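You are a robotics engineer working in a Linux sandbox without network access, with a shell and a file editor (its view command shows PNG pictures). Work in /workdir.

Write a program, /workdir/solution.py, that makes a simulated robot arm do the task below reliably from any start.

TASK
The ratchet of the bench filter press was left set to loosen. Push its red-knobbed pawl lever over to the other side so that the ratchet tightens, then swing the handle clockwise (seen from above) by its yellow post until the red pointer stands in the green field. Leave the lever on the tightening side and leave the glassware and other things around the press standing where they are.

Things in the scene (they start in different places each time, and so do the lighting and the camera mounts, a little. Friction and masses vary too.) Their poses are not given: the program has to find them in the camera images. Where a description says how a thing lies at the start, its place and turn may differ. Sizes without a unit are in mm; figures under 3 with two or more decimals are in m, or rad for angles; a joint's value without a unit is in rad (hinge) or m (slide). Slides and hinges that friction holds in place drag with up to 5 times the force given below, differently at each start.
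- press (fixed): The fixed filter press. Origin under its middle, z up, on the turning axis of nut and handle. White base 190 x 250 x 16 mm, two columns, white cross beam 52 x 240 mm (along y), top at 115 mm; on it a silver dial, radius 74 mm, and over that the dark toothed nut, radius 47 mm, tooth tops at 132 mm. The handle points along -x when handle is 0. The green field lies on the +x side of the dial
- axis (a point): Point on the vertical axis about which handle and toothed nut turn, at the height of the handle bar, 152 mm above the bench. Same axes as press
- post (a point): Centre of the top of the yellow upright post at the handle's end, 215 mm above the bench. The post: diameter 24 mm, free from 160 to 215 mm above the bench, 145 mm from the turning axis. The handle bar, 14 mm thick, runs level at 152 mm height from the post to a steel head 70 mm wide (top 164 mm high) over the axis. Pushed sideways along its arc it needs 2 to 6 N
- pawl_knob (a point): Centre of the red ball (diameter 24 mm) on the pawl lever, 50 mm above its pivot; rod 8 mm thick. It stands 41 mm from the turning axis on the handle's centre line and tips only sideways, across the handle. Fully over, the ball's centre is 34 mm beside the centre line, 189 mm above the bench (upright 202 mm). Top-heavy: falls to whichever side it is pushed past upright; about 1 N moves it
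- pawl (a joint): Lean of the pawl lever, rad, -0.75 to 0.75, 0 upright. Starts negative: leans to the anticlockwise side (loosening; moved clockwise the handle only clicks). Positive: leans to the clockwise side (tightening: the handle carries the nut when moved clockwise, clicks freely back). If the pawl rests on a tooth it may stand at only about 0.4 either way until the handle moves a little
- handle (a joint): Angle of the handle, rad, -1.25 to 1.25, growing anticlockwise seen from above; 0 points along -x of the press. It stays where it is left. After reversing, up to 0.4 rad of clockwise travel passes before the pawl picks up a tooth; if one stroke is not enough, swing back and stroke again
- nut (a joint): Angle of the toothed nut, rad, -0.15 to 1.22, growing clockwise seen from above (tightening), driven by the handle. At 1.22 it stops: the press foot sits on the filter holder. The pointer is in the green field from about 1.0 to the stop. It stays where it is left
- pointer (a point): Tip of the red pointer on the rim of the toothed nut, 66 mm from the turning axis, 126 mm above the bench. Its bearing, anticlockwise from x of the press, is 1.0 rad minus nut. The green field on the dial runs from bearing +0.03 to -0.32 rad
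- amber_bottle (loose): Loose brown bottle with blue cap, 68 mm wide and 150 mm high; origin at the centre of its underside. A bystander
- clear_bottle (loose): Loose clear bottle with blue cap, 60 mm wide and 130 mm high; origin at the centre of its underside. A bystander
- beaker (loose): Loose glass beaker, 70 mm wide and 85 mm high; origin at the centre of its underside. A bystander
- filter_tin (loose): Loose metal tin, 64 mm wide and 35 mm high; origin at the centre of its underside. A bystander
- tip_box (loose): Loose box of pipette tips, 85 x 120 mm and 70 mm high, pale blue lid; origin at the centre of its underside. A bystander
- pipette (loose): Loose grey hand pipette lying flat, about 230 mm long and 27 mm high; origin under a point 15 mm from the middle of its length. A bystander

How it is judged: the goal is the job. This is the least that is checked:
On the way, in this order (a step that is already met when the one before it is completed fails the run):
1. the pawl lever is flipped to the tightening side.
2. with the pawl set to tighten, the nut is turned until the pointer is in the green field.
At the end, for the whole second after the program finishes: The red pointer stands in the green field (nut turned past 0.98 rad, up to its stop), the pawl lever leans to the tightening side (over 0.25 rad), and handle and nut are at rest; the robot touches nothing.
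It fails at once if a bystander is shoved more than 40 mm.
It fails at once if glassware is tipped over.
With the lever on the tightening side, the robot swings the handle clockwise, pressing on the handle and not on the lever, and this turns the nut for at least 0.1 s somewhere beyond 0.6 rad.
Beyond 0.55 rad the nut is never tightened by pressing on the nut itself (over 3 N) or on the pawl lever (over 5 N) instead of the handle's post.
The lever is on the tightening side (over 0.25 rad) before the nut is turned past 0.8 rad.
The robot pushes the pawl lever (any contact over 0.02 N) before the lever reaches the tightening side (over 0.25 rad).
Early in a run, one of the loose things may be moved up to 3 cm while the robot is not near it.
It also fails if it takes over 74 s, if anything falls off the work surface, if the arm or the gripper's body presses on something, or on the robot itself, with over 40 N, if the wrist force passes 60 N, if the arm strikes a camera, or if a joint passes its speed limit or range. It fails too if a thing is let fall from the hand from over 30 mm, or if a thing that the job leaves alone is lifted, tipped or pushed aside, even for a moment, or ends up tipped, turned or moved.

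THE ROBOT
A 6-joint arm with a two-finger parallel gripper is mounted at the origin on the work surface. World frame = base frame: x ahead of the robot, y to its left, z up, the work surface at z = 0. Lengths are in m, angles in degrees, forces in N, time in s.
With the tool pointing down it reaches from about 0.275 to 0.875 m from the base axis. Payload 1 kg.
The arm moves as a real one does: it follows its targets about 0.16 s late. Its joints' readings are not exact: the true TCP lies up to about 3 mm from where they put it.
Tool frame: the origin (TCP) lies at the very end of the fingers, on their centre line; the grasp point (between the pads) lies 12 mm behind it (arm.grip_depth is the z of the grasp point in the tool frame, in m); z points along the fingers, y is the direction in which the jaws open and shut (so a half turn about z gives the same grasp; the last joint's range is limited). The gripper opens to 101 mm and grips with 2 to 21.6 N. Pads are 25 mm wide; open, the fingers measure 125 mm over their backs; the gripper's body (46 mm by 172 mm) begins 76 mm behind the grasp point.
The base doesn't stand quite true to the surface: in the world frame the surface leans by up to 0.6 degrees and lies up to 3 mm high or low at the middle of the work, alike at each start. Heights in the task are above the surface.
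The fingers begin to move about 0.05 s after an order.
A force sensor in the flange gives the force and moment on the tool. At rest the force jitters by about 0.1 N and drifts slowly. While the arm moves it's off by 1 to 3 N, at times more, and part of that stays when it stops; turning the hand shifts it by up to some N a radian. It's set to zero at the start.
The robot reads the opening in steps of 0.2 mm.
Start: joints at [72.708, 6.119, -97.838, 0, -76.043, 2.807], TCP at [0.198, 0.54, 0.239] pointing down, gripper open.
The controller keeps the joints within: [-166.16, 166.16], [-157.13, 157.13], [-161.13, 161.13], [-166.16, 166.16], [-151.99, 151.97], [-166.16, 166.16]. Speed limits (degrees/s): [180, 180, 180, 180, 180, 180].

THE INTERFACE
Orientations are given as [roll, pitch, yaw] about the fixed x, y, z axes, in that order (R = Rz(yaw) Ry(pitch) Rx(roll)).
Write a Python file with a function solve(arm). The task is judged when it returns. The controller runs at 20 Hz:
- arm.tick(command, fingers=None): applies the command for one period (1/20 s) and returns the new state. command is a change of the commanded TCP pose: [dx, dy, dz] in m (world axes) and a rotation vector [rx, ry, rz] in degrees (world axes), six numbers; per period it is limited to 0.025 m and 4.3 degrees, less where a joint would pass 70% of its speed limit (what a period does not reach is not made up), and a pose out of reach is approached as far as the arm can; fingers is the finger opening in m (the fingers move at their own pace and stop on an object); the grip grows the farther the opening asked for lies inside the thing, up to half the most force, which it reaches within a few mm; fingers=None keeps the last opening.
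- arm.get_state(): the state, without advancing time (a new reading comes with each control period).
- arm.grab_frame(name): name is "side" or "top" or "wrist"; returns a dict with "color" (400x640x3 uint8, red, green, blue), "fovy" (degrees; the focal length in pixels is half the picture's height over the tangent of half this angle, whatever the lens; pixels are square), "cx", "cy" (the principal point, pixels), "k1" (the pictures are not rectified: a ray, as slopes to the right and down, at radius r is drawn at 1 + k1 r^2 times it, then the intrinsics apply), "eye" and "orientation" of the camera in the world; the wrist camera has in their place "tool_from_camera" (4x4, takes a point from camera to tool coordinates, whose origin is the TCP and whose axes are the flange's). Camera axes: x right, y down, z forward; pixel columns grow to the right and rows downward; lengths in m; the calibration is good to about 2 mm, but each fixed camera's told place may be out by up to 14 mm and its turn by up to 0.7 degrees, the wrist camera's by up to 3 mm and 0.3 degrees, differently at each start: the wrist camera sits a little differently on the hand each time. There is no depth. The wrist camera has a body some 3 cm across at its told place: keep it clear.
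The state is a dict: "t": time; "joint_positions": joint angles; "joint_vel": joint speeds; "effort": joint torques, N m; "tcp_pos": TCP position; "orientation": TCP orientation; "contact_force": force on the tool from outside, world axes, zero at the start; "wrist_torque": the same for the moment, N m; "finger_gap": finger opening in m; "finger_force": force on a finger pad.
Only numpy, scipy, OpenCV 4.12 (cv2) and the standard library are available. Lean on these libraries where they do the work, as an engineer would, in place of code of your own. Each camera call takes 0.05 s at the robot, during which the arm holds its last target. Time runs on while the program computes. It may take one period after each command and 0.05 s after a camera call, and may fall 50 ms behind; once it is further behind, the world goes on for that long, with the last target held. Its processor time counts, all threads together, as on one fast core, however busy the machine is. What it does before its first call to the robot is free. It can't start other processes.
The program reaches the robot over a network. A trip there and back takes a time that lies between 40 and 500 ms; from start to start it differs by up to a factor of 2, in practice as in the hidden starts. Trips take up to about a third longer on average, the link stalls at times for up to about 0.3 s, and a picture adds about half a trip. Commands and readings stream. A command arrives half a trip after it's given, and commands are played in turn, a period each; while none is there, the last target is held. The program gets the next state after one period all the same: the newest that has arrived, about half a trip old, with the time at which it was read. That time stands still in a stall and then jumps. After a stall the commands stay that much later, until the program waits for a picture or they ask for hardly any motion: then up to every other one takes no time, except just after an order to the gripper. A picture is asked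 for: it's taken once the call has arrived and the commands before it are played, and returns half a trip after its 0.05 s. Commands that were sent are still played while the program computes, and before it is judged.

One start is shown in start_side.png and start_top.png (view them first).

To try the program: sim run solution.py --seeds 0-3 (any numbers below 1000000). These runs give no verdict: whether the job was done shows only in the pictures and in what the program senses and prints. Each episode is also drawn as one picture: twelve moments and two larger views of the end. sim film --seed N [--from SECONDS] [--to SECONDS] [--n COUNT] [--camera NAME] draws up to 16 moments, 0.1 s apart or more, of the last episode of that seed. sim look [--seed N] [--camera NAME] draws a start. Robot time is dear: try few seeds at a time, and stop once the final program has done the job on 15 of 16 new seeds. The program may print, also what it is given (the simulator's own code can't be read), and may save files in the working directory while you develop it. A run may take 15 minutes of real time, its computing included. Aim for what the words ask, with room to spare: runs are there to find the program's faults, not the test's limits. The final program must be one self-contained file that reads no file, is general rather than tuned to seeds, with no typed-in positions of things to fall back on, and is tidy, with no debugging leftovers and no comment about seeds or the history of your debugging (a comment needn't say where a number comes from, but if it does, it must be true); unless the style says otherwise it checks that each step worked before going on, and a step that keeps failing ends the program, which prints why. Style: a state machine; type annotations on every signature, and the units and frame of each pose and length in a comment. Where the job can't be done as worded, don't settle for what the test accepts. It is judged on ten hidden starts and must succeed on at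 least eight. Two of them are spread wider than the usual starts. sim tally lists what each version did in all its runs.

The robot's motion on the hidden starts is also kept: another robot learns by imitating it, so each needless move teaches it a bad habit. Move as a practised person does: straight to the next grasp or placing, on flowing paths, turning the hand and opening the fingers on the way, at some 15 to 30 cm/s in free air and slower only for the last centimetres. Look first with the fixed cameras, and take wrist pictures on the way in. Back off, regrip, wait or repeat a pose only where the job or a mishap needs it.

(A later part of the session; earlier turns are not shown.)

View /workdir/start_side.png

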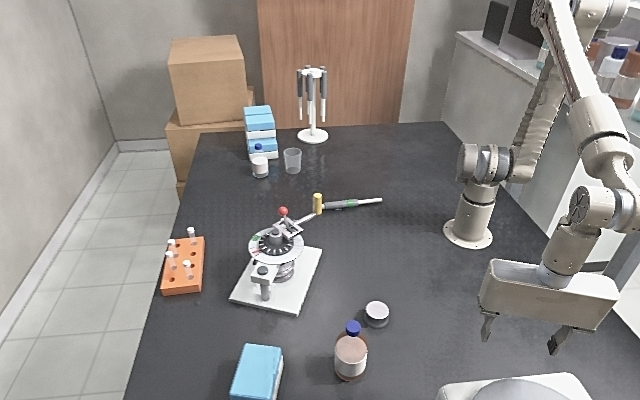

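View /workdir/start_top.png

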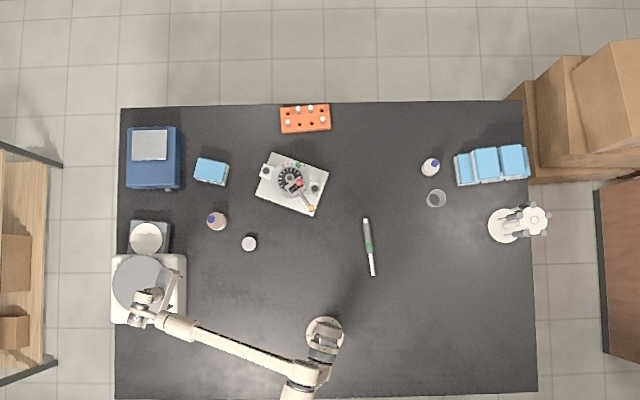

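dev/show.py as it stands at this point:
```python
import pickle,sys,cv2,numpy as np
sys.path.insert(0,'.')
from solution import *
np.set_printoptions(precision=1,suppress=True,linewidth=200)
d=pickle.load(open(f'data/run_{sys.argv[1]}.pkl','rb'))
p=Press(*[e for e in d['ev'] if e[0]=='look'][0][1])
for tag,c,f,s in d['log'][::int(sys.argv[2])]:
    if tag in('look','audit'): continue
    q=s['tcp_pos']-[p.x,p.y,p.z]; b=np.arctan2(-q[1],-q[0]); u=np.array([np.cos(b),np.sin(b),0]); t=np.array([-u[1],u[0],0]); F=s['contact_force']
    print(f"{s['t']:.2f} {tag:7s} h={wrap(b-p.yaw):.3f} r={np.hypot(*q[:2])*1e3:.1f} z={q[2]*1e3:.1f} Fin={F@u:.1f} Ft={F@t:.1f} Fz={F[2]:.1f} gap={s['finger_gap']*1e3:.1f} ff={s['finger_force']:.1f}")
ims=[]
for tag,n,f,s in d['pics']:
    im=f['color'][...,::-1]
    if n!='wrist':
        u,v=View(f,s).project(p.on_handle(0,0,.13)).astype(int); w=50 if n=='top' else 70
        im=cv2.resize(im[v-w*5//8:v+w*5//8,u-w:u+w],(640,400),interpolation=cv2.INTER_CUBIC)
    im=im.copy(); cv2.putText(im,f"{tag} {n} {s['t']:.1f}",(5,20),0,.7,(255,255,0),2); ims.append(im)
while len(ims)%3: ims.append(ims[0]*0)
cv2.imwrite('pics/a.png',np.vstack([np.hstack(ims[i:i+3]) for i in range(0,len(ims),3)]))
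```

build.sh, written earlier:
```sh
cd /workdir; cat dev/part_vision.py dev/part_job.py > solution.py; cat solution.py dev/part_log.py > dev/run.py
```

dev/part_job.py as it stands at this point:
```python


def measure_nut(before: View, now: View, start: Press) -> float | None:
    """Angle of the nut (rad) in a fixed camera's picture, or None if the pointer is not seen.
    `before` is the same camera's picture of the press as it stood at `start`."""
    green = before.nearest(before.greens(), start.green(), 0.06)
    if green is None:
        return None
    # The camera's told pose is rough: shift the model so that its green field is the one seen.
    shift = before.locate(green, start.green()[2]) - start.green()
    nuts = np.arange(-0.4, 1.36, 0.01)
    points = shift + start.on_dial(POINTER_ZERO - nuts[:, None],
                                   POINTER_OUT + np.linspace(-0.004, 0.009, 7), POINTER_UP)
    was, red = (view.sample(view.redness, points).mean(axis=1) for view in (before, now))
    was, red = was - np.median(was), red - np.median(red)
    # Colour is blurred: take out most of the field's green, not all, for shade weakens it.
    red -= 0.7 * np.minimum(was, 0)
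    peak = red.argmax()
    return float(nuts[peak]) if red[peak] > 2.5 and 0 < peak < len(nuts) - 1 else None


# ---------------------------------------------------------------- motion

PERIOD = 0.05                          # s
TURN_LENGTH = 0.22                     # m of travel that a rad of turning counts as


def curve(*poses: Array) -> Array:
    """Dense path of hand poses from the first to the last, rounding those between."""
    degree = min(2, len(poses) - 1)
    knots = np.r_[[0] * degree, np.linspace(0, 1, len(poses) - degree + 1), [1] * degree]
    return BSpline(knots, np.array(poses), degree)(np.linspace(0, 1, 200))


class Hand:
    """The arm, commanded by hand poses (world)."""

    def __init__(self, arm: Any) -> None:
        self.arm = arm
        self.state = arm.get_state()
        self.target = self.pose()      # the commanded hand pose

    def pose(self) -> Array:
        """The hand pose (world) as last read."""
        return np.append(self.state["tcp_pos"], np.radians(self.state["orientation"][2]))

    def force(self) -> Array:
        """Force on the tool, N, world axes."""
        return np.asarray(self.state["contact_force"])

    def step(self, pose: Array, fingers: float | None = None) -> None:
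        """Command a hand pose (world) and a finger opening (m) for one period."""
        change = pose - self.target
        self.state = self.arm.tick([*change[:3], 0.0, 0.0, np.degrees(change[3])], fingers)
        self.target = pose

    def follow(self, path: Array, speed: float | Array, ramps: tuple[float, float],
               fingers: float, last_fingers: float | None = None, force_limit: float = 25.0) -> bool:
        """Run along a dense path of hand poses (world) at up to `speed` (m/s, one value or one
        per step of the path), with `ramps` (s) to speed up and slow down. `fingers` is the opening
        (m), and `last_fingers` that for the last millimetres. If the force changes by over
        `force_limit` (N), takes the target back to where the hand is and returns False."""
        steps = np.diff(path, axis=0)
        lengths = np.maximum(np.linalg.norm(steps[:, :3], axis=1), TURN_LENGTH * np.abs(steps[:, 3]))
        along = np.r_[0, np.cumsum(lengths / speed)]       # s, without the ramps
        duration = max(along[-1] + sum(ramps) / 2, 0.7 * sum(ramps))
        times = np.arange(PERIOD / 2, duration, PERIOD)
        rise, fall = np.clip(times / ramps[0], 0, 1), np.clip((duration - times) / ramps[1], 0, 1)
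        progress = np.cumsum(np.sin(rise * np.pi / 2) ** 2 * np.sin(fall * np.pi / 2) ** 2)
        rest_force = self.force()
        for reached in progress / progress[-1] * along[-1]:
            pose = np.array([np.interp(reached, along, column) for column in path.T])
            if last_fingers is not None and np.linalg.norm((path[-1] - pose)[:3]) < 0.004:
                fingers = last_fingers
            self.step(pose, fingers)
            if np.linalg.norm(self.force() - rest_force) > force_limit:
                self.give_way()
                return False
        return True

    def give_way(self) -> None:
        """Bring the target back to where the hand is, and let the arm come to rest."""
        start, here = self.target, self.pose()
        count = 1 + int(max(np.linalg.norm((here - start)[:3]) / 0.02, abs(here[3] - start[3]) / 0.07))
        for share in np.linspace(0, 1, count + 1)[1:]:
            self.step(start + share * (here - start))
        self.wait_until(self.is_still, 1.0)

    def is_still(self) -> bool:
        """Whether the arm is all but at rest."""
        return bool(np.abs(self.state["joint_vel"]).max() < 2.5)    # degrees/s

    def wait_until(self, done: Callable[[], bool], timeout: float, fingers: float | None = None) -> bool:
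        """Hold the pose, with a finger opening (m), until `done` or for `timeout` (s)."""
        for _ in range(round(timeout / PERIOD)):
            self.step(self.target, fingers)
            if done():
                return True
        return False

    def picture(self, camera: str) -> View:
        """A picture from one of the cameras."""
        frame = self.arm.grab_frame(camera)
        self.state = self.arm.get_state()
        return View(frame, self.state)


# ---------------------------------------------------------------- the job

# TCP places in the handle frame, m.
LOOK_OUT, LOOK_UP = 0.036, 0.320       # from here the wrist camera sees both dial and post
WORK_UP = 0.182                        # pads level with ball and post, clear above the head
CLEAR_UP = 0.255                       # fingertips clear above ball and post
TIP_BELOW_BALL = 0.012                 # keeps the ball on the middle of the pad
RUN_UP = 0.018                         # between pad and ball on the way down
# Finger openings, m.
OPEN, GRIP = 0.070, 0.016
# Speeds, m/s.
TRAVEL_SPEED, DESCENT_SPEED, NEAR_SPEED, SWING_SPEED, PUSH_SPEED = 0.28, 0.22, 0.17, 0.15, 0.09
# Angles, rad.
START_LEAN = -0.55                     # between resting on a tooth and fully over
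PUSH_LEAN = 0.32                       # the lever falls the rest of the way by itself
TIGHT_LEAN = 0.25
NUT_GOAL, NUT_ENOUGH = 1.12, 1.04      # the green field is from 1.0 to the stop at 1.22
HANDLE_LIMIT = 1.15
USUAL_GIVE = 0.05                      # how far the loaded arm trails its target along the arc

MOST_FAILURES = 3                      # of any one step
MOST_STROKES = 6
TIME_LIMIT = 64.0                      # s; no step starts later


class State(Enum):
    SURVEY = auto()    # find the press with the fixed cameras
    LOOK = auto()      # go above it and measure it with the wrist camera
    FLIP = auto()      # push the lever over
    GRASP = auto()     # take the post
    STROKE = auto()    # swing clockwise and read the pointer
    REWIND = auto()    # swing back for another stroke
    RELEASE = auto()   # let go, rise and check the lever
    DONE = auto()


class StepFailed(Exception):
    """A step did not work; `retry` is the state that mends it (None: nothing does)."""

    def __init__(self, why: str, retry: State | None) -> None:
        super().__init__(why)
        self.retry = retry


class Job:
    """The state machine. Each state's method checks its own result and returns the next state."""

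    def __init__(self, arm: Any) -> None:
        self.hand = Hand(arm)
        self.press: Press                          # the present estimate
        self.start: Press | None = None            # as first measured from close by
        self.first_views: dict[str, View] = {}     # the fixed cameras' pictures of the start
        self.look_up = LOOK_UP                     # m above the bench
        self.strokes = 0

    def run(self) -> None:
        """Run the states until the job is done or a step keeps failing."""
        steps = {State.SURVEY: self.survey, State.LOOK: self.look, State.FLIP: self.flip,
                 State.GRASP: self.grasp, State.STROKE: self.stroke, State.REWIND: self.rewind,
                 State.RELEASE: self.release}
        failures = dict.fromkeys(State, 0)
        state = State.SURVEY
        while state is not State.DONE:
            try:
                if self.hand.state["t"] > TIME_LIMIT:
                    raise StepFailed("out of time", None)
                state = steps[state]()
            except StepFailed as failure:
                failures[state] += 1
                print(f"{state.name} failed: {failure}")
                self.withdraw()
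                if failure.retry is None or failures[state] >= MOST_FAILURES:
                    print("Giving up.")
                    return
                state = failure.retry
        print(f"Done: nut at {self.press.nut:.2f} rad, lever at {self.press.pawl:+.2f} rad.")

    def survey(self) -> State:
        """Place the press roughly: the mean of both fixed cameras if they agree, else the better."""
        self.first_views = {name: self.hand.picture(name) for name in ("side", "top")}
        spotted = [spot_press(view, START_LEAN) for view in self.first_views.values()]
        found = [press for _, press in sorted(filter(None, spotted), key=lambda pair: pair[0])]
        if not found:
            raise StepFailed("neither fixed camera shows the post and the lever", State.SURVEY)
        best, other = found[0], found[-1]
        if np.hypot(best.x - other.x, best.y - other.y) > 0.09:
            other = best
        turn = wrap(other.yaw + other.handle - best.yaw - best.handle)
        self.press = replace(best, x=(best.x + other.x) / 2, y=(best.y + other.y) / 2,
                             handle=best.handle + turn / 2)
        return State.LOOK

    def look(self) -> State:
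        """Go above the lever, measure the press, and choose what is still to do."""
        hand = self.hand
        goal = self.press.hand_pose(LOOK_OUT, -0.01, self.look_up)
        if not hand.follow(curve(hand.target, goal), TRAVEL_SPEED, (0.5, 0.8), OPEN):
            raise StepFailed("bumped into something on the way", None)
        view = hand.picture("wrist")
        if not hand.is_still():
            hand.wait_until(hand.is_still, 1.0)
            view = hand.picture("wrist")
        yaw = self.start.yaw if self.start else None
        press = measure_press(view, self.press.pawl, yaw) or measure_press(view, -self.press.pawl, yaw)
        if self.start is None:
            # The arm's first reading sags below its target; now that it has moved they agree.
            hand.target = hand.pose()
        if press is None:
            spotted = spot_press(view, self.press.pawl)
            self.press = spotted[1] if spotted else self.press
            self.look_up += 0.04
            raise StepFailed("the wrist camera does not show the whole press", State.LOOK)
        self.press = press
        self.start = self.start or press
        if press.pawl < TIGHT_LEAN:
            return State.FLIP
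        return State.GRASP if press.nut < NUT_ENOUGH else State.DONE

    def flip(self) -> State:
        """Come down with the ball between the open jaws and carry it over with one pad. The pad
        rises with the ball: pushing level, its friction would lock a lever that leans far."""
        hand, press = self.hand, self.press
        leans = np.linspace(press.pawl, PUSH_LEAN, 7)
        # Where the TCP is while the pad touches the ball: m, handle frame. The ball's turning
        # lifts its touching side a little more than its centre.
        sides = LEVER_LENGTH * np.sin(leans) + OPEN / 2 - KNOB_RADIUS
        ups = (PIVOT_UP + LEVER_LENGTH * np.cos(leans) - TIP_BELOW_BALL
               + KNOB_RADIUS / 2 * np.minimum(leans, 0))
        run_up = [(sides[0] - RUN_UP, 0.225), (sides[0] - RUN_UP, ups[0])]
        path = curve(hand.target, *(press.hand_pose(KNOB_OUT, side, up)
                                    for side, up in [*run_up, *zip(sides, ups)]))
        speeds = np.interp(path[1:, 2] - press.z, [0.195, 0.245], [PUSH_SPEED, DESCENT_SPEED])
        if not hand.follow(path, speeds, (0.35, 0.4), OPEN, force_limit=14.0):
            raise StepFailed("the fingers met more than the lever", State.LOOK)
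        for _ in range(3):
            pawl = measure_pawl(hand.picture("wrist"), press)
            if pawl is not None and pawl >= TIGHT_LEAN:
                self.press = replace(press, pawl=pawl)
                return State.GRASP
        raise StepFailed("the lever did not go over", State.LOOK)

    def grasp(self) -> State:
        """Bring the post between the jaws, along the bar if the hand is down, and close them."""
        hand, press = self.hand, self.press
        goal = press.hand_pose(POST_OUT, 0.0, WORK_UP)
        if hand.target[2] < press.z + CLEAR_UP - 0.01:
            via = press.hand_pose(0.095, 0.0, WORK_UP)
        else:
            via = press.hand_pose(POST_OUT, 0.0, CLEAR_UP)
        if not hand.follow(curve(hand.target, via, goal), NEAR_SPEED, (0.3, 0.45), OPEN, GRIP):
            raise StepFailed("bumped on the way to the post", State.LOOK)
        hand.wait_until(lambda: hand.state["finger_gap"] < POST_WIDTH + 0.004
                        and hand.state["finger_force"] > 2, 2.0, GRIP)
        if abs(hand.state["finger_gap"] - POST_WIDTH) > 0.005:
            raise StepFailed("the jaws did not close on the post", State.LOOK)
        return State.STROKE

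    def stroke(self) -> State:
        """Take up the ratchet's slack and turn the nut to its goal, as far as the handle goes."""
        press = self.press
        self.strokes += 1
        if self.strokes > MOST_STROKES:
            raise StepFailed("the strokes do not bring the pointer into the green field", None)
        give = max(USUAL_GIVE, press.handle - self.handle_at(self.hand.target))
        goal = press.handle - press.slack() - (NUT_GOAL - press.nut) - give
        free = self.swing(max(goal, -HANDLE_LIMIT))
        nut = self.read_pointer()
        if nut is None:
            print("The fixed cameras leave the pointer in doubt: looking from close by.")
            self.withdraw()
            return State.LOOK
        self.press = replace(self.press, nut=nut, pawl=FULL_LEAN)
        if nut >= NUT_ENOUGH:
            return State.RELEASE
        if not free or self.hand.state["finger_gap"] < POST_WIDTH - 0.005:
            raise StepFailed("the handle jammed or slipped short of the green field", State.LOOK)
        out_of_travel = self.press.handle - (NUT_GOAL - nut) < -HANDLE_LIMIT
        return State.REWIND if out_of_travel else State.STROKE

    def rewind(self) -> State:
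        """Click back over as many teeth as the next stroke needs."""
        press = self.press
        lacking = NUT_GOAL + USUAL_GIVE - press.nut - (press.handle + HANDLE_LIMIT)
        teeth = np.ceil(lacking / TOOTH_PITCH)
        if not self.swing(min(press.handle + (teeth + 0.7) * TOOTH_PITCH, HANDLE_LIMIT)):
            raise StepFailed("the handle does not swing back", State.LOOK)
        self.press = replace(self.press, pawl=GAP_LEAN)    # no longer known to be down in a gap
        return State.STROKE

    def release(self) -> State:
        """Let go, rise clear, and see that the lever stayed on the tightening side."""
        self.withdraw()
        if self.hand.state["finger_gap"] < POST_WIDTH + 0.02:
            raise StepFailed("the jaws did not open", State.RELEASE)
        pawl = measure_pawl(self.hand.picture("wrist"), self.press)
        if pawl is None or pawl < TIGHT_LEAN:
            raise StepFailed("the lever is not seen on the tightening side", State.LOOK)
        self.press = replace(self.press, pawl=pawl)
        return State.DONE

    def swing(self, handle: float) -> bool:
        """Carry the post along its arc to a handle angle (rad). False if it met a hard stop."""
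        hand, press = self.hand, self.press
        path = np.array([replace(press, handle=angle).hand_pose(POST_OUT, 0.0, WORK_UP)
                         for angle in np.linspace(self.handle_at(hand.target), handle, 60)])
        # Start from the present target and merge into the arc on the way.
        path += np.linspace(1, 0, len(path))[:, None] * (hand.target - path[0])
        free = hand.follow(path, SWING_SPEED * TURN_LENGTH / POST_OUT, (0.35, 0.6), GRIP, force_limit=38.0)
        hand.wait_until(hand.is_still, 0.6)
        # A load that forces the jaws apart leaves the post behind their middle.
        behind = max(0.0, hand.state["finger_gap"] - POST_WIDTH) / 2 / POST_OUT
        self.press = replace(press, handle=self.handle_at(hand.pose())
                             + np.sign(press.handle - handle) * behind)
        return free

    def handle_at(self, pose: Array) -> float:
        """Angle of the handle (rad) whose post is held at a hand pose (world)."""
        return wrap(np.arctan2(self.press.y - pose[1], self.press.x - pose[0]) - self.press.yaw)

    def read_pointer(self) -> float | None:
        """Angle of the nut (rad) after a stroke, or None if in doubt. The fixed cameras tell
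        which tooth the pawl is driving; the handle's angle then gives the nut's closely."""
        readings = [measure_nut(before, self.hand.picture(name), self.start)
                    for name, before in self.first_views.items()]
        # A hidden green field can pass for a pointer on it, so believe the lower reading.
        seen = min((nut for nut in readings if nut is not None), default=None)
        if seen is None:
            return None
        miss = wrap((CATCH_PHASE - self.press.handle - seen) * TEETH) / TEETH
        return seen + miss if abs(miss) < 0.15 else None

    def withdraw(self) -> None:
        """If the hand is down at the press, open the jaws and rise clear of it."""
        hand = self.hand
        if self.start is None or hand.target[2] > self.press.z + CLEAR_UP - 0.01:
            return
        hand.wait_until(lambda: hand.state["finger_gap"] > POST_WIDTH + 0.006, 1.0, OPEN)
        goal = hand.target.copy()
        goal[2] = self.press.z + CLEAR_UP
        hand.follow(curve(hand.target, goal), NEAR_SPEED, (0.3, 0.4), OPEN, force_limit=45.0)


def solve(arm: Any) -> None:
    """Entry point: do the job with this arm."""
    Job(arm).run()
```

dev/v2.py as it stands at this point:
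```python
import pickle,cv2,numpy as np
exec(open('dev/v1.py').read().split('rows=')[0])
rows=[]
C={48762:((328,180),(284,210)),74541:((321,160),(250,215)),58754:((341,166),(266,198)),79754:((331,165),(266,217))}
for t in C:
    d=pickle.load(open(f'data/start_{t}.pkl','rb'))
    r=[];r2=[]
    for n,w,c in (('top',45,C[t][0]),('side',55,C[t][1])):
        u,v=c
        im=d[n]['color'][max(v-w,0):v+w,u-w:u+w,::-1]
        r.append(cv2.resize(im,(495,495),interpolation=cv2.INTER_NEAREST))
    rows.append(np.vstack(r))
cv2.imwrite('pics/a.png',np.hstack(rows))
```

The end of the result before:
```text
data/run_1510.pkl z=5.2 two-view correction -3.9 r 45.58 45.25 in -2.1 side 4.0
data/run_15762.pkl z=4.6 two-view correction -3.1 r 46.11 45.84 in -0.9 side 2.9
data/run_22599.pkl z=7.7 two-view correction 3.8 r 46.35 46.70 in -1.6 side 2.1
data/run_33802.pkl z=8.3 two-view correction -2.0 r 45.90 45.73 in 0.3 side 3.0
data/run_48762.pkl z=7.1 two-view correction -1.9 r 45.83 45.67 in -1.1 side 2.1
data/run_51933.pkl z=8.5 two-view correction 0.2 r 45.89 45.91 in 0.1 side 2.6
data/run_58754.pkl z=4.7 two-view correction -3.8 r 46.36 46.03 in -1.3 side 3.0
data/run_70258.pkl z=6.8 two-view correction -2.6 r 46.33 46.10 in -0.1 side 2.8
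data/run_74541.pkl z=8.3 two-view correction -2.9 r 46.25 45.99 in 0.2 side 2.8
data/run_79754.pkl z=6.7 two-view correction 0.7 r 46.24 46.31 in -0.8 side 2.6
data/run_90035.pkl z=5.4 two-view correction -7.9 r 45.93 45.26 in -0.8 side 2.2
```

```bash
cd /workdir; sed -i 's/^TIP_BELOW_BALL = 0.012/TIP_BELOW_BALL = 0.013/' dev/part_job.py; sh dev/build.sh; for s in 101 104 100; do sim run dev/run.py --seeds $s | tee /tmp/o1 | grep -v -e drawn -e survey;  T=$(grep -oP 'tag \K\d+' /tmp/o1); python3 dev/show.py $T 2 | grep -e flip -e grasp| sed -n 8,26p; done
```

```text
seed 101: ran (13.29 s, 0.13 s of it while the program computed)
  peaks (forces smoothed over 0.04 s; joint_speed as a share of its limit): {'wrist_N': 9.76, 'joint_speed': 0.47}
  printed:
    3.73 look [ 0.555 -0.031  0.009 -0.172  0.736  0.287 -0.706] 0.238
    5.97 flip [ 0.555 -0.031  0.009 -0.172  0.736  0.287  0.6  ] 0.238
    7.31 grasp [ 0.555 -0.031  0.009 -0.172  0.736  0.287  0.6  ] 0.238
    9.50 stroke [ 0.555 -0.031  0.009 -0.172 -0.311  1.112  0.75 ] 0.015
    10.66 release [ 0.555 -0.031  0.009 -0.172 -0.311  1.112  0.725] 0.015
    Done: nut at 1.11 rad, lever at +0.73 rad.
    AUDIT [ 0.554 -0.028  0.006 -0.172 -0.313  1.123  0.713] 0.023919472463070912
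    tag 23308
1 run
4.48 flip    h=1.363 r=48.4 z=257.3 Fin=1.5 Ft=-1.6 Fz=-1.0 gap=70.1 ff=0.0
4.58 flip    h=1.353 r=49.1 z=239.2 Fin=1.6 Ft=-1.8 Fz=0.4 gap=70.1 ff=0.0
4.67 flip    h=1.344 r=49.7 z=222.1 Fin=1.5 Ft=-2.1 Fz=-0.2 gap=70.1 ff=0.0
4.78 flip    h=1.340 r=50.0 z=208.4 Fin=1.7 Ft=-2.2 Fz=0.0 gap=70.1 ff=0.0
4.88 flip    h=1.346 r=49.9 z=198.2 Fin=2.0 Ft=-2.2 Fz=0.6 gap=70.1 ff=0.0
4.98 flip    h=1.341 r=49.9 z=188.3 Fin=1.8 Ft=-2.0 Fz=0.4 gap=70.1 ff=0.0
5.08 flip    h=1.294 r=48.7 z=180.3 Fin=2.2 Ft=-3.0 Fz=-0.2 gap=70.1 ff=0.0
5.18 flip    h=1.153 r=45.8 z=174.3 Fin=1.8 Ft=-2.8 Fz=-0.5 gap=70.1 ff=0.0
5.28 flip    h=0.995 r=42.8 z=175.3 Fin=2.4 Ft=-2.3 Fz=-0.6 gap=70.1 ff=0.0
5.38 flip    h=0.863 r=41.5 z=180.7 Fin=1.8 Ft=-3.4 Fz=1.0 gap=70.1 ff=0.7
5.48 flip    h=0.670 r=40.1 z=185.5 Fin=2.1 Ft=-2.6 Fz=-0.3 gap=70.1 ff=0.6
5.58 flip    h=0.454 r=41.4 z=187.7 Fin=3.5 Ft=-0.9 Fz=-0.3 gap=70.1 ff=0.2
5.68 flip    h=0.242 r=46.1 z=187.9 Fin=2.9 Ft=0.9 Fz=-0.4 gap=70.1 ff=0.0
6.01 grasp   h=0.005 r=55.2 z=186.4 Fin=1.6 Ft=0.9 Fz=0.1 gap=70.1 ff=0.0
6.12 grasp   h=-0.001 r=55.5 z=186.4 Fin=2.2 Ft=0.6 Fz=-0.3 gap=70.1 ff=0.0
6.21 grasp   h=0.005 r=55.7 z=186.4 Fin=2.5 Ft=1.3 Fz=-0.3 gap=70.1 ff=0.0
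6.32 grasp   h=0.097 r=57.2 z=186.1 Fin=2.8 Ft=2.5 Fz=-0.3 gap=70.1 ff=0.0
6.41 grasp   h=0.258 r=61.7 z=185.5 Fin=3.9 Ft=0.6 Fz=0.1 gap=70.1 ff=0.0
6.52 grasp   h=0.453 r=72.0 z=184.6 Fin=3.1 Ft=-0.0 Fz=-0.6 gap=70.1 ff=0.0
seed 104: ran (13.56 s, 0.11 s of it while the program computed)
  peaks (forces smoothed over 0.04 s; joint_speed as a share of its limit): {'wrist_N': 6.4, 'joint_speed': 0.46}
  printed:
    3.76 look [ 0.62  -0.008  0.01  -0.038  0.778  0.234 -0.68 ] 0.227
    5.93 flip [ 0.62  -0.008  0.01  -0.038  0.778  0.234  0.625] 0.227
    7.33 grasp [ 0.62  -0.008  0.01  -0.038  0.778  0.234  0.625] 0.227
    9.75 stroke [ 0.62  -0.008  0.01  -0.038 -0.349  1.149  0.75 ] 0.015
    10.91 release [ 0.62  -0.008  0.01  -0.038 -0.349  1.149  0.75 ] 0.015
    Done: nut at 1.15 rad, lever at +0.75 rad.
    AUDIT [ 0.62  -0.005  0.008 -0.038 -0.357  1.179  0.695] 0.03599258536710104
    tag 29236
1 run
4.52 flip    h=1.265 r=48.1 z=240.0 Fin=-1.4 Ft=0.7 Fz=-0.2 gap=70.1 ff=0.0
4.60 flip    h=1.306 r=48.9 z=225.0 Fin=-0.6 Ft=0.0 Fz=-0.7 gap=70.1 ff=0.0
4.71 flip    h=1.343 r=49.5 z=209.9 Fin=-0.5 Ft=1.0 Fz=-0.2 gap=70.1 ff=0.0
4.81 flip    h=1.366 r=49.6 z=199.7 Fin=-1.0 Ft=-0.4 Fz=0.9 gap=70.1 ff=0.0
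4.91 flip    h=1.368 r=49.5 z=190.8 Fin=-1.1 Ft=0.6 Fz=0.2 gap=70.1 ff=0.0
5.01 flip    h=1.328 r=48.8 z=182.1 Fin=-1.7 Ft=0.1 Fz=0.0 gap=70.1 ff=0.0
5.10 flip    h=1.227 r=46.5 z=176.1 Fin=-1.4 Ft=-0.7 Fz=-0.8 gap=70.1 ff=0.0
5.21 flip    h=1.053 r=43.3 z=175.5 Fin=-0.4 Ft=-0.7 Fz=-0.9 gap=70.1 ff=0.0
5.30 flip    h=0.931 r=41.8 z=179.8 Fin=-2.7 Ft=-1.1 Fz=-0.2 gap=70.1 ff=0.4
5.41 flip    h=0.742 r=40.7 z=185.5 Fin=-1.3 Ft=-2.0 Fz=0.1 gap=70.1 ff=0.5
5.51 flip    h=0.519 r=41.3 z=188.4 Fin=-0.3 Ft=-1.4 Fz=0.3 gap=70.1 ff=0.3
5.62 flip    h=0.293 r=45.7 z=188.6 Fin=-0.5 Ft=-1.2 Fz=-0.5 gap=70.1 ff=0.0
5.71 flip    h=0.165 r=50.0 z=187.7 Fin=-1.0 Ft=-0.4 Fz=0.1 gap=70.1 ff=0.0
5.98 grasp   h=0.048 r=55.1 z=186.6 Fin=-0.1 Ft=-0.6 Fz=-1.0 gap=70.1 ff=0.0
6.09 grasp   h=0.046 r=55.3 z=186.6 Fin=0.2 Ft=-0.3 Fz=-0.7 gap=70.1 ff=0.0
6.18 grasp   h=0.048 r=55.4 z=186.6 Fin=0.1 Ft=-0.1 Fz=-0.3 gap=70.1 ff=0.0
6.28 grasp   h=0.098 r=56.2 z=186.4 Fin=0.2 Ft=0.3 Fz=-0.7 gap=70.1 ff=0.0
6.38 grasp   h=0.255 r=59.9 z=185.9 Fin=1.2 Ft=-0.2 Fz=0.3 gap=70.1 ff=0.0
6.48 grasp   h=0.444 r=68.3 z=185.0 Fin=-0.7 Ft=-0.1 Fz=0.2 gap=70.1 ff=0.0
seed 100: ran (13.37 s, 0.08 s of it while the program computed)
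  peaks (forces smoothed over 0.04 s; joint_speed as a share of its limit): {'wrist_N': 13.21, 'joint_speed': 0.44}
  printed:
    3.59 look [ 0.647  0.105  0.01  -0.062  1.019  0.178 -0.378] 0.019
    5.50 flip [ 0.647  0.105  0.01  -0.062  1.019  0.178  0.45 ] 0.019
    6.91 grasp [ 0.647  0.105  0.01  -0.062  1.019  0.178  0.45 ] 0.019
    9.43 stroke [ 0.647  0.105  0.01  -0.062 -0.285  1.086  0.75 ] 0.015
    10.68 release [ 0.647  0.105  0.01  -0.062 -0.285  1.086  0.75 ] 0.015
    Done: nut at 1.09 rad, lever at +0.75 rad.
    AUDIT [ 0.646  0.108  0.013 -0.062 -0.288  1.086  0.722] 0.012337917658484354
    tag 90277
1 run
4.36 flip    h=1.358 r=43.6 z=244.6 Fin=-0.2 Ft=0.9 Fz=0.8 gap=70.1 ff=0.0
4.46 flip    h=1.356 r=44.0 z=225.9 Fin=0.7 Ft=0.8 Fz=-0.0 gap=70.1 ff=0.0
4.56 flip    h=1.361 r=44.2 z=211.4 Fin=-0.8 Ft=0.1 Fz=-0.7 gap=70.1 ff=0.0
4.66 flip    h=1.367 r=44.0 z=201.0 Fin=0.2 Ft=0.6 Fz=-0.2 gap=70.1 ff=0.0
4.74 flip    h=1.346 r=44.1 z=193.5 Fin=-0.1 Ft=-0.4 Fz=0.5 gap=70.1 ff=0.0
4.87 flip    h=1.174 r=42.6 z=185.1 Fin=-0.1 Ft=0.2 Fz=0.1 gap=70.1 ff=0.0
4.97 flip    h=0.988 r=41.7 z=185.0 Fin=-0.4 Ft=1.0 Fz=0.2 gap=70.1 ff=0.0
5.05 flip    h=0.842 r=41.7 z=187.9 Fin=-1.0 Ft=0.5 Fz=0.4 gap=70.1 ff=0.5
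5.16 flip    h=0.637 r=43.6 z=190.8 Fin=-0.4 Ft=-0.1 Fz=1.1 gap=70.1 ff=0.2
5.26 flip    h=0.457 r=47.8 z=190.0 Fin=-1.3 Ft=0.3 Fz=-0.4 gap=70.1 ff=0.0
5.56 grasp   h=0.298 r=54.7 z=187.2 Fin=-1.4 Ft=0.4 Fz=0.2 gap=70.1 ff=0.0
5.66 grasp   h=0.295 r=55.0 z=187.0 Fin=-0.9 Ft=0.4 Fz=-0.0 gap=70.1 ff=0.0
5.76 grasp   h=0.297 r=55.1 z=187.0 Fin=-1.1 Ft=0.2 Fz=0.0 gap=70.1 ff=0.0
5.86 grasp   h=0.328 r=55.6 z=186.9 Fin=-0.7 Ft=0.9 Fz=0.0 gap=70.1 ff=0.0
5.94 grasp   h=0.442 r=57.9 z=186.5 Fin=-0.4 Ft=0.6 Fz=0.6 gap=70.1 ff=0.0
6.06 grasp   h=0.663 r=66.4 z=185.5 Fin=0.2 Ft=0.4 Fz=1.5 gap=70.1 ff=0.0
6.14 grasp   h=0.798 r=76.0 z=184.8 Fin=-0.5 Ft=0.8 Fz=1.2 gap=70.1 ff=0.0
6.24 grasp   h=0.911 r=90.0 z=184.1 Fin=0.3 Ft=1.0 Fz=1.1 gap=70.1 ff=0.0
6.35 grasp   h=0.983 r=106.7 z=183.5 Fin=0.0 Ft=0.2 Fz=0.7 gap=70.1 ff=0.0
```

```bash
cd /workdir; md5sum solution.py; sim run solution.py --seeds 200-207 | grep -v -e printed | tee /tmp/f1;  sim run solution.py --seeds 208-215 | grep -v -e printed | tee /tmp/f2; sim tally | tail -3
```

```text
5ade64e03f115469d4bd1cb5eff4b158  solution.py
seed 200: ran (11.92 s, 0.34 s of it while the program computed)
  peaks (forces smoothed over 0.04 s; joint_speed as a share of its limit): {'wrist_N': 6.49, 'joint_speed': 0.44}
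    Done: nut at 1.15 rad, lever at +0.75 rad.
seed 201: ran (12.13 s, 0.45 s of it while the program computed)
  peaks (forces smoothed over 0.04 s; joint_speed as a share of its limit): {'wrist_N': 7.17, 'joint_speed': 0.45}
    Done: nut at 1.15 rad, lever at +0.70 rad.
seed 202: ran (12.92 s, 0.33 s of it while the program computed)
  peaks (forces smoothed over 0.04 s; joint_speed as a share of its limit): {'wrist_N': 7.16, 'joint_speed': 0.51}
    Done: nut at 1.14 rad, lever at +0.75 rad.
seed 203: ran (12.52 s, 0.38 s of it while the program computed)
  peaks (forces smoothed over 0.04 s; joint_speed as a share of its limit): {'wrist_N': 6.71, 'joint_speed': 0.47}
    Done: nut at 1.13 rad, lever at +0.75 rad.
seed 204: ran (12.3 s, 0.14 s of it while the program computed)
  peaks (forces smoothed over 0.04 s; joint_speed as a share of its limit): {'wrist_N': 8.76, 'joint_speed': 0.46}
    Done: nut at 1.12 rad, lever at +0.75 rad.
seed 205: ran (12.5 s, 0.24 s of it while the program computed)
  peaks (forces smoothed over 0.04 s; joint_speed as a share of its limit): {'wrist_N': 10.37, 'joint_speed': 0.46}
    Done: nut at 1.11 rad, lever at +0.70 rad.
seed 206: ran (13.38 s, 0.12 s of it while the program computed)
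  peaks (forces smoothed over 0.04 s; joint_speed as a share of its limit): {'wrist_N': 6.4, 'joint_speed': 0.42}
    Done: nut at 1.13 rad, lever at +0.75 rad.
seed 207: ran (13.06 s, 0.35 s of it while the program computed)
  peaks (forces smoothed over 0.04 s; joint_speed as a share of its limit): {'wrist_N': 11.42, 'joint_speed': 0.44}
    Done: nut at 1.14 rad, lever at +0.73 rad.
seed 200 drawn, picture: /workdir/pics/film_42_200.png
seed 201 drawn, picture: /workdir/pics/film_42_201.png
seed 202 drawn, picture: /workdir/pics/film_42_202.png
seed 203 drawn, picture: /workdir/pics/film_42_203.png
seed 204 drawn, picture: /workdir/pics/film_42_204.png
seed 205 drawn, picture: /workdir/pics/film_42_205.png
seed 206 drawn, picture: /workdir/pics/film_42_206.png
seed 207 drawn, picture: /workdir/pics/film_42_207.png
8 run
seed 208: ran (11.85 s, 0.27 s of it while the program computed)
  peaks (forces smoothed over 0.04 s; joint_speed as a share of its limit): {'wrist_N': 12.14, 'joint_speed': 0.46}
    Done: nut at 1.10 rad, lever at +0.68 rad.
seed 209: ran (12.82 s, 0.33 s of it while the program computed)
  peaks (forces smoothed over 0.04 s; joint_speed as a share of its limit): {'wrist_N': 7.26, 'joint_speed': 0.45}
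    Done: nut at 1.11 rad, lever at +0.73 rad.
seed 210: ran (12.76 s, 0.37 s of it while the program computed)
  peaks (forces smoothed over 0.04 s; joint_speed as a share of its limit): {'wrist_N': 12.49, 'joint_speed': 0.44}
    Done: nut at 1.09 rad, lever at +0.75 rad.
seed 211: ran (13.98 s, 0.92 s of it while the program computed)
  peaks (forces smoothed over 0.04 s; joint_speed as a share of its limit): {'wrist_N': 6.3, 'joint_speed': 0.4}
    Done: nut at 1.14 rad, lever at +0.75 rad.
seed 212: ran (12.62 s, 0.07 s of it while the program computed)
  peaks (forces smoothed over 0.04 s; joint_speed as a share of its limit): {'wrist_N': 9.77, 'joint_speed': 0.44}
    Done: nut at 1.10 rad, lever at +0.75 rad.
seed 213: ran (11.85 s, 0.07 s of it while the program computed)
  peaks (forces smoothed over 0.04 s; joint_speed as a share of its limit): {'wrist_N': 6.47, 'joint_speed': 0.43}
    Done: nut at 1.15 rad, lever at +0.73 rad.
seed 214: ran (12.53 s, 0.17 s of it while the program computed)
  peaks (forces smoothed over 0.04 s; joint_speed as a share of its limit): {'wrist_N': 11.42, 'joint_speed': 0.43}
    Done: nut at 1.09 rad, lever at +0.75 rad.
seed 215: ran (12.52 s, 0.13 s of it while the program computed)
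  peaks (forces smoothed over 0.04 s; joint_speed as a share of its limit): {'wrist_N': 10.65, 'joint_speed': 0.45}
    Done: nut at 1.11 rad, lever at +0.75 rad.
seed 208 drawn, picture: /workdir/pics/film_50_208.png
seed 209 drawn, picture: /workdir/pics/film_50_209.png
seed 210 drawn, picture: /workdir/pics/film_50_210.png
seed 211 drawn, picture: /workdir/pics/film_50_211.png
seed 212 drawn, picture: /workdir/pics/film_50_212.png
seed 213 drawn, picture: /workdir/pics/film_50_213.png
seed 214 drawn, picture: /workdir/pics/film_50_214.png
seed 215 drawn, picture: /workdir/pics/film_50_215.png
8 run
version 11, dev/run.py: 2 runs, on seeds 101,104; peak wrist force 18 N, highest fall 0 mm, largest shift of a thing to be left alone 0 mm
version 12, dev/run.py: 3 runs, on seeds 100-101,104; peak wrist force 13 N, highest fall 0 mm, largest shift of a thing to be left alone 0 mm
version 13, solution.py as it stands: 16 runs, on seeds 200-215; peak wrist force 12 N, highest fall 0 mm, largest shift of a thing to be left alone 0 mm
```

View /workdir/pics/film_50_210.png

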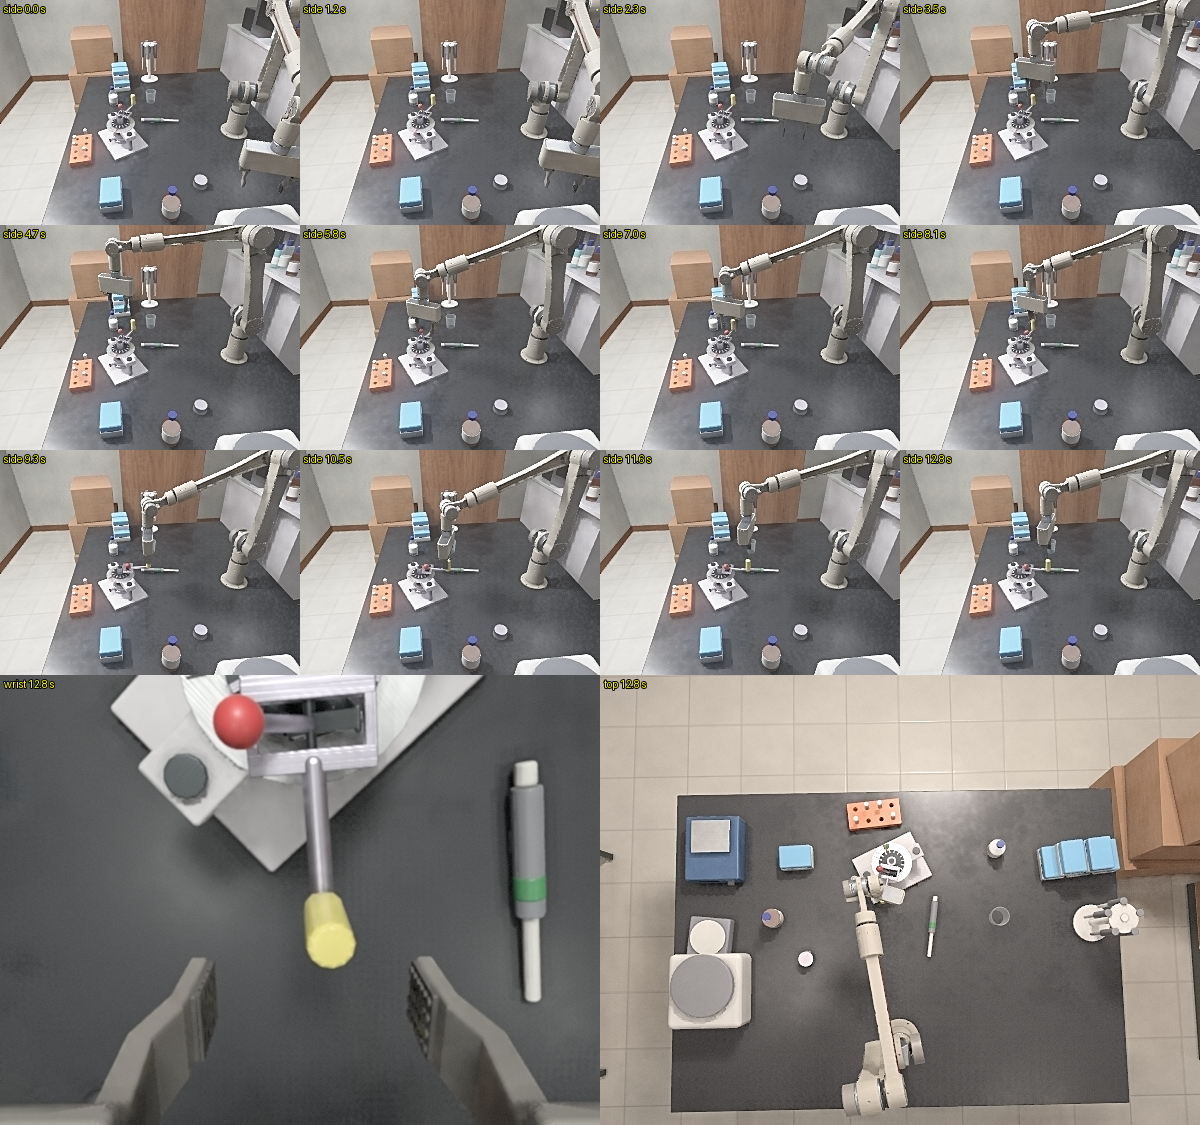

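```bash
cd /workdir; cat > dev/ends.py <<'E'
import cv2,glob,numpy as np
T=[]
for s in range(200,216):
    im=cv2.imread(glob.glob(f'pics/film_*_{s}.png')[0]); top=im[675:,600:]
    lab=cv2.cvtColor(top,cv2.COLOR_BGR2LAB).astype(float); a,b=lab[...,1]-128,lab[...,2]-128
    r=cv2.GaussianBlur(a-1.0*np.maximum(b,0),(0,0),1.5)[150:260,220:380]; v,u=np.unravel_index(r.argmax(),r.shape); u+=220+10; v+=150-8
    t=cv2.resize(top[v-28:v+28,u-28:u+28],(400,400),interpolation=cv2.INTER_CUBIC); cv2.putText(t,str(s),(5,25),0,.8,(255,0,0),2); T.append(t)
cv2.imwrite('pics/a.png',np.vstack([np.hstack(T[i:i+4]) for i in range(0,16,4)]))
E
python3 dev/ends.py; grep -n -i -e seed -e 'open(' -e pickle solution.py; sed -n 1,60p solution.py
```

View /workdir/pics/a.png

```text
"""Flip the filter press's pawl lever, then ratchet its pointer into the green field.

The job runs as a state machine (see Job). The hand points straight down throughout, with its
x axis along the handle towards the turning axis, so that the jaws open across the handle.

Units: m, rad, s and N unless a comment says otherwise; pixels are (column, row).
Frames:
  world   the robot's base frame.
  handle  turns with the handle: `out` from the turning axis towards the post, `side` across
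          the handle towards its clockwise side, `up` above the bench.
A hand pose is the array [x, y, z, yaw] of the TCP: m and rad, world frame.
"""
from __future__ import annotations

from dataclasses import dataclass, replace
from enum import Enum, auto
from typing import Any, Callable

import cv2
import numpy as np
from scipy.interpolate import BSpline
from scipy.ndimage import map_coordinates
from scipy.optimize import least_squares
from scipy.spatial.transform import Rotation

Array = np.ndarray

# The press: radii from the turning axis and heights above the bench, m.
POST_OUT, POST_WIDTH = 0.145, 0.024
POST_UP = 0.186                        # middle of the yellow part
KNOB_OUT, KNOB_RADIUS = 0.041, 0.012
PIVOT_UP, LEVER_LENGTH = 0.152, 0.050
GREEN_OUT, GREEN_UP = 0.062, 0.122     # middle of the green field
POINTER_OUT, POINTER_UP = 0.057, 0.126  # middle of the red pointer
RIM_OUT, RIM_UP = 0.0465, 0.124        # edge of the nut between its teeth
# Its angles, rad.
GREEN_BEARING = -0.145                 # middle of the green field, from x of the press
POINTER_ZERO = 1.0                     # bearing of the pointer when the nut is at 0
FULL_LEAN = 0.75
TEETH = 16
TOOTH_PITCH = 2 * np.pi / TEETH
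# The ratchet's phase is handle + nut, modulo the pitch. The pawl drives a tooth at CATCH_PHASE.
# It drops into the gap before that tooth only from about 0.17; below, it rides on to the next.
# DROP_PHASE errs low, which leaves the nut short rather than rammed into its stop.
CATCH_PHASE, DROP_PHASE = 0.015, 0.135
GAP_LEAN = 0.55                        # a lever that leans farther has its pawl down in a gap

# Paints: range of CIELAB hue in degrees, and least chroma.
YELLOW, RED, GREEN = (72, 122, 17), (-10, 39, 15), (124, 185, 10)
SHADED_YELLOW = (66, 122, 9)           # the post from close by, where its shaded side counts too
THIN_RED = (-10, 60, 12)               # the pointer, which blends to orange over the green field


def wrap(angle: float | Array) -> float | Array:
    """The same angle in -pi..pi, rad."""
    return (angle + np.pi) % (2 * np.pi) - np.pi


# ---------------------------------------------------------------- model of the press
```

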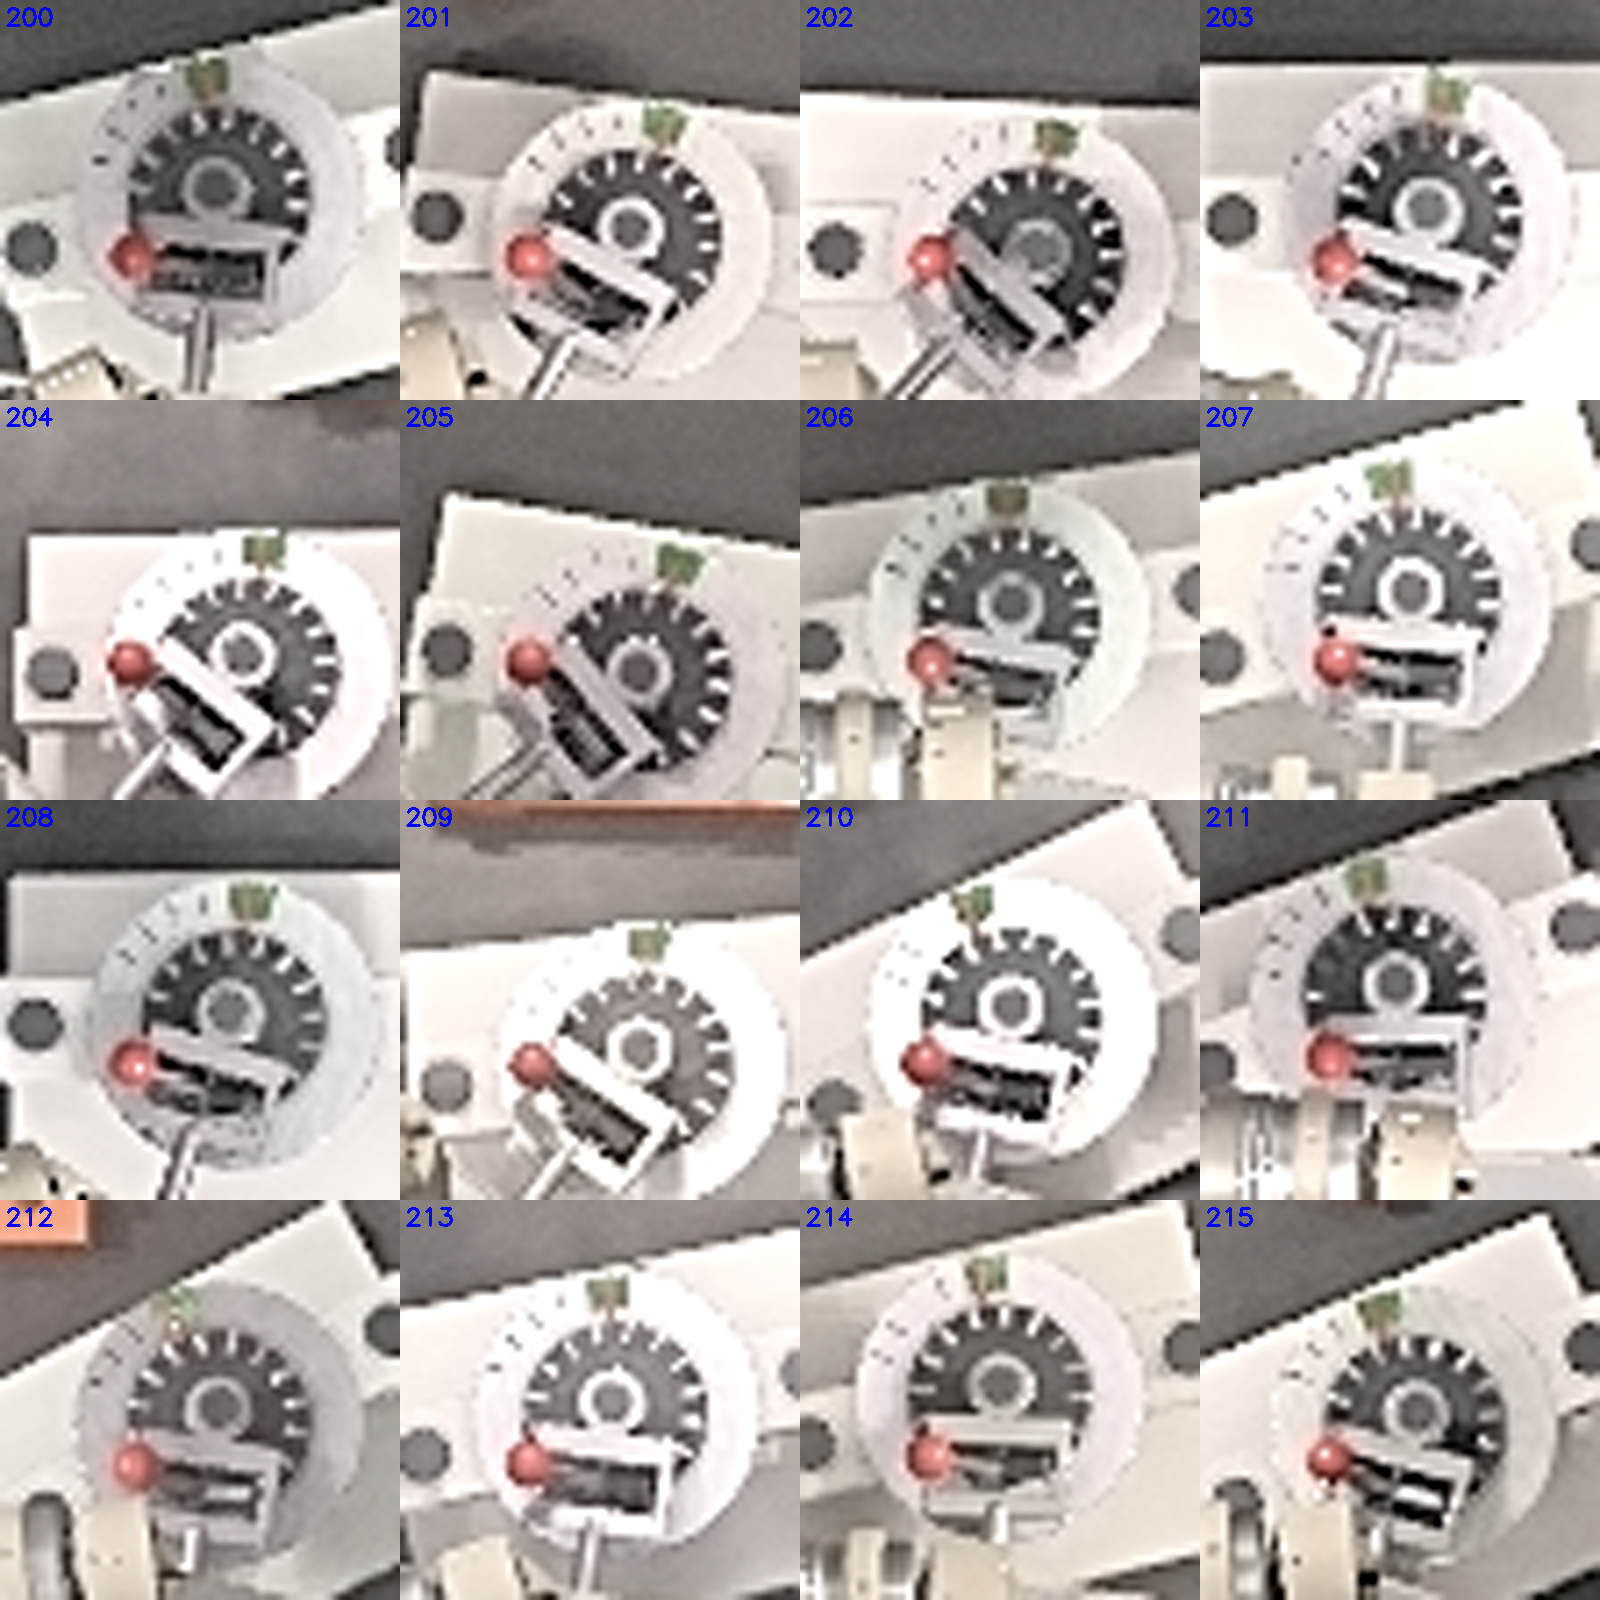

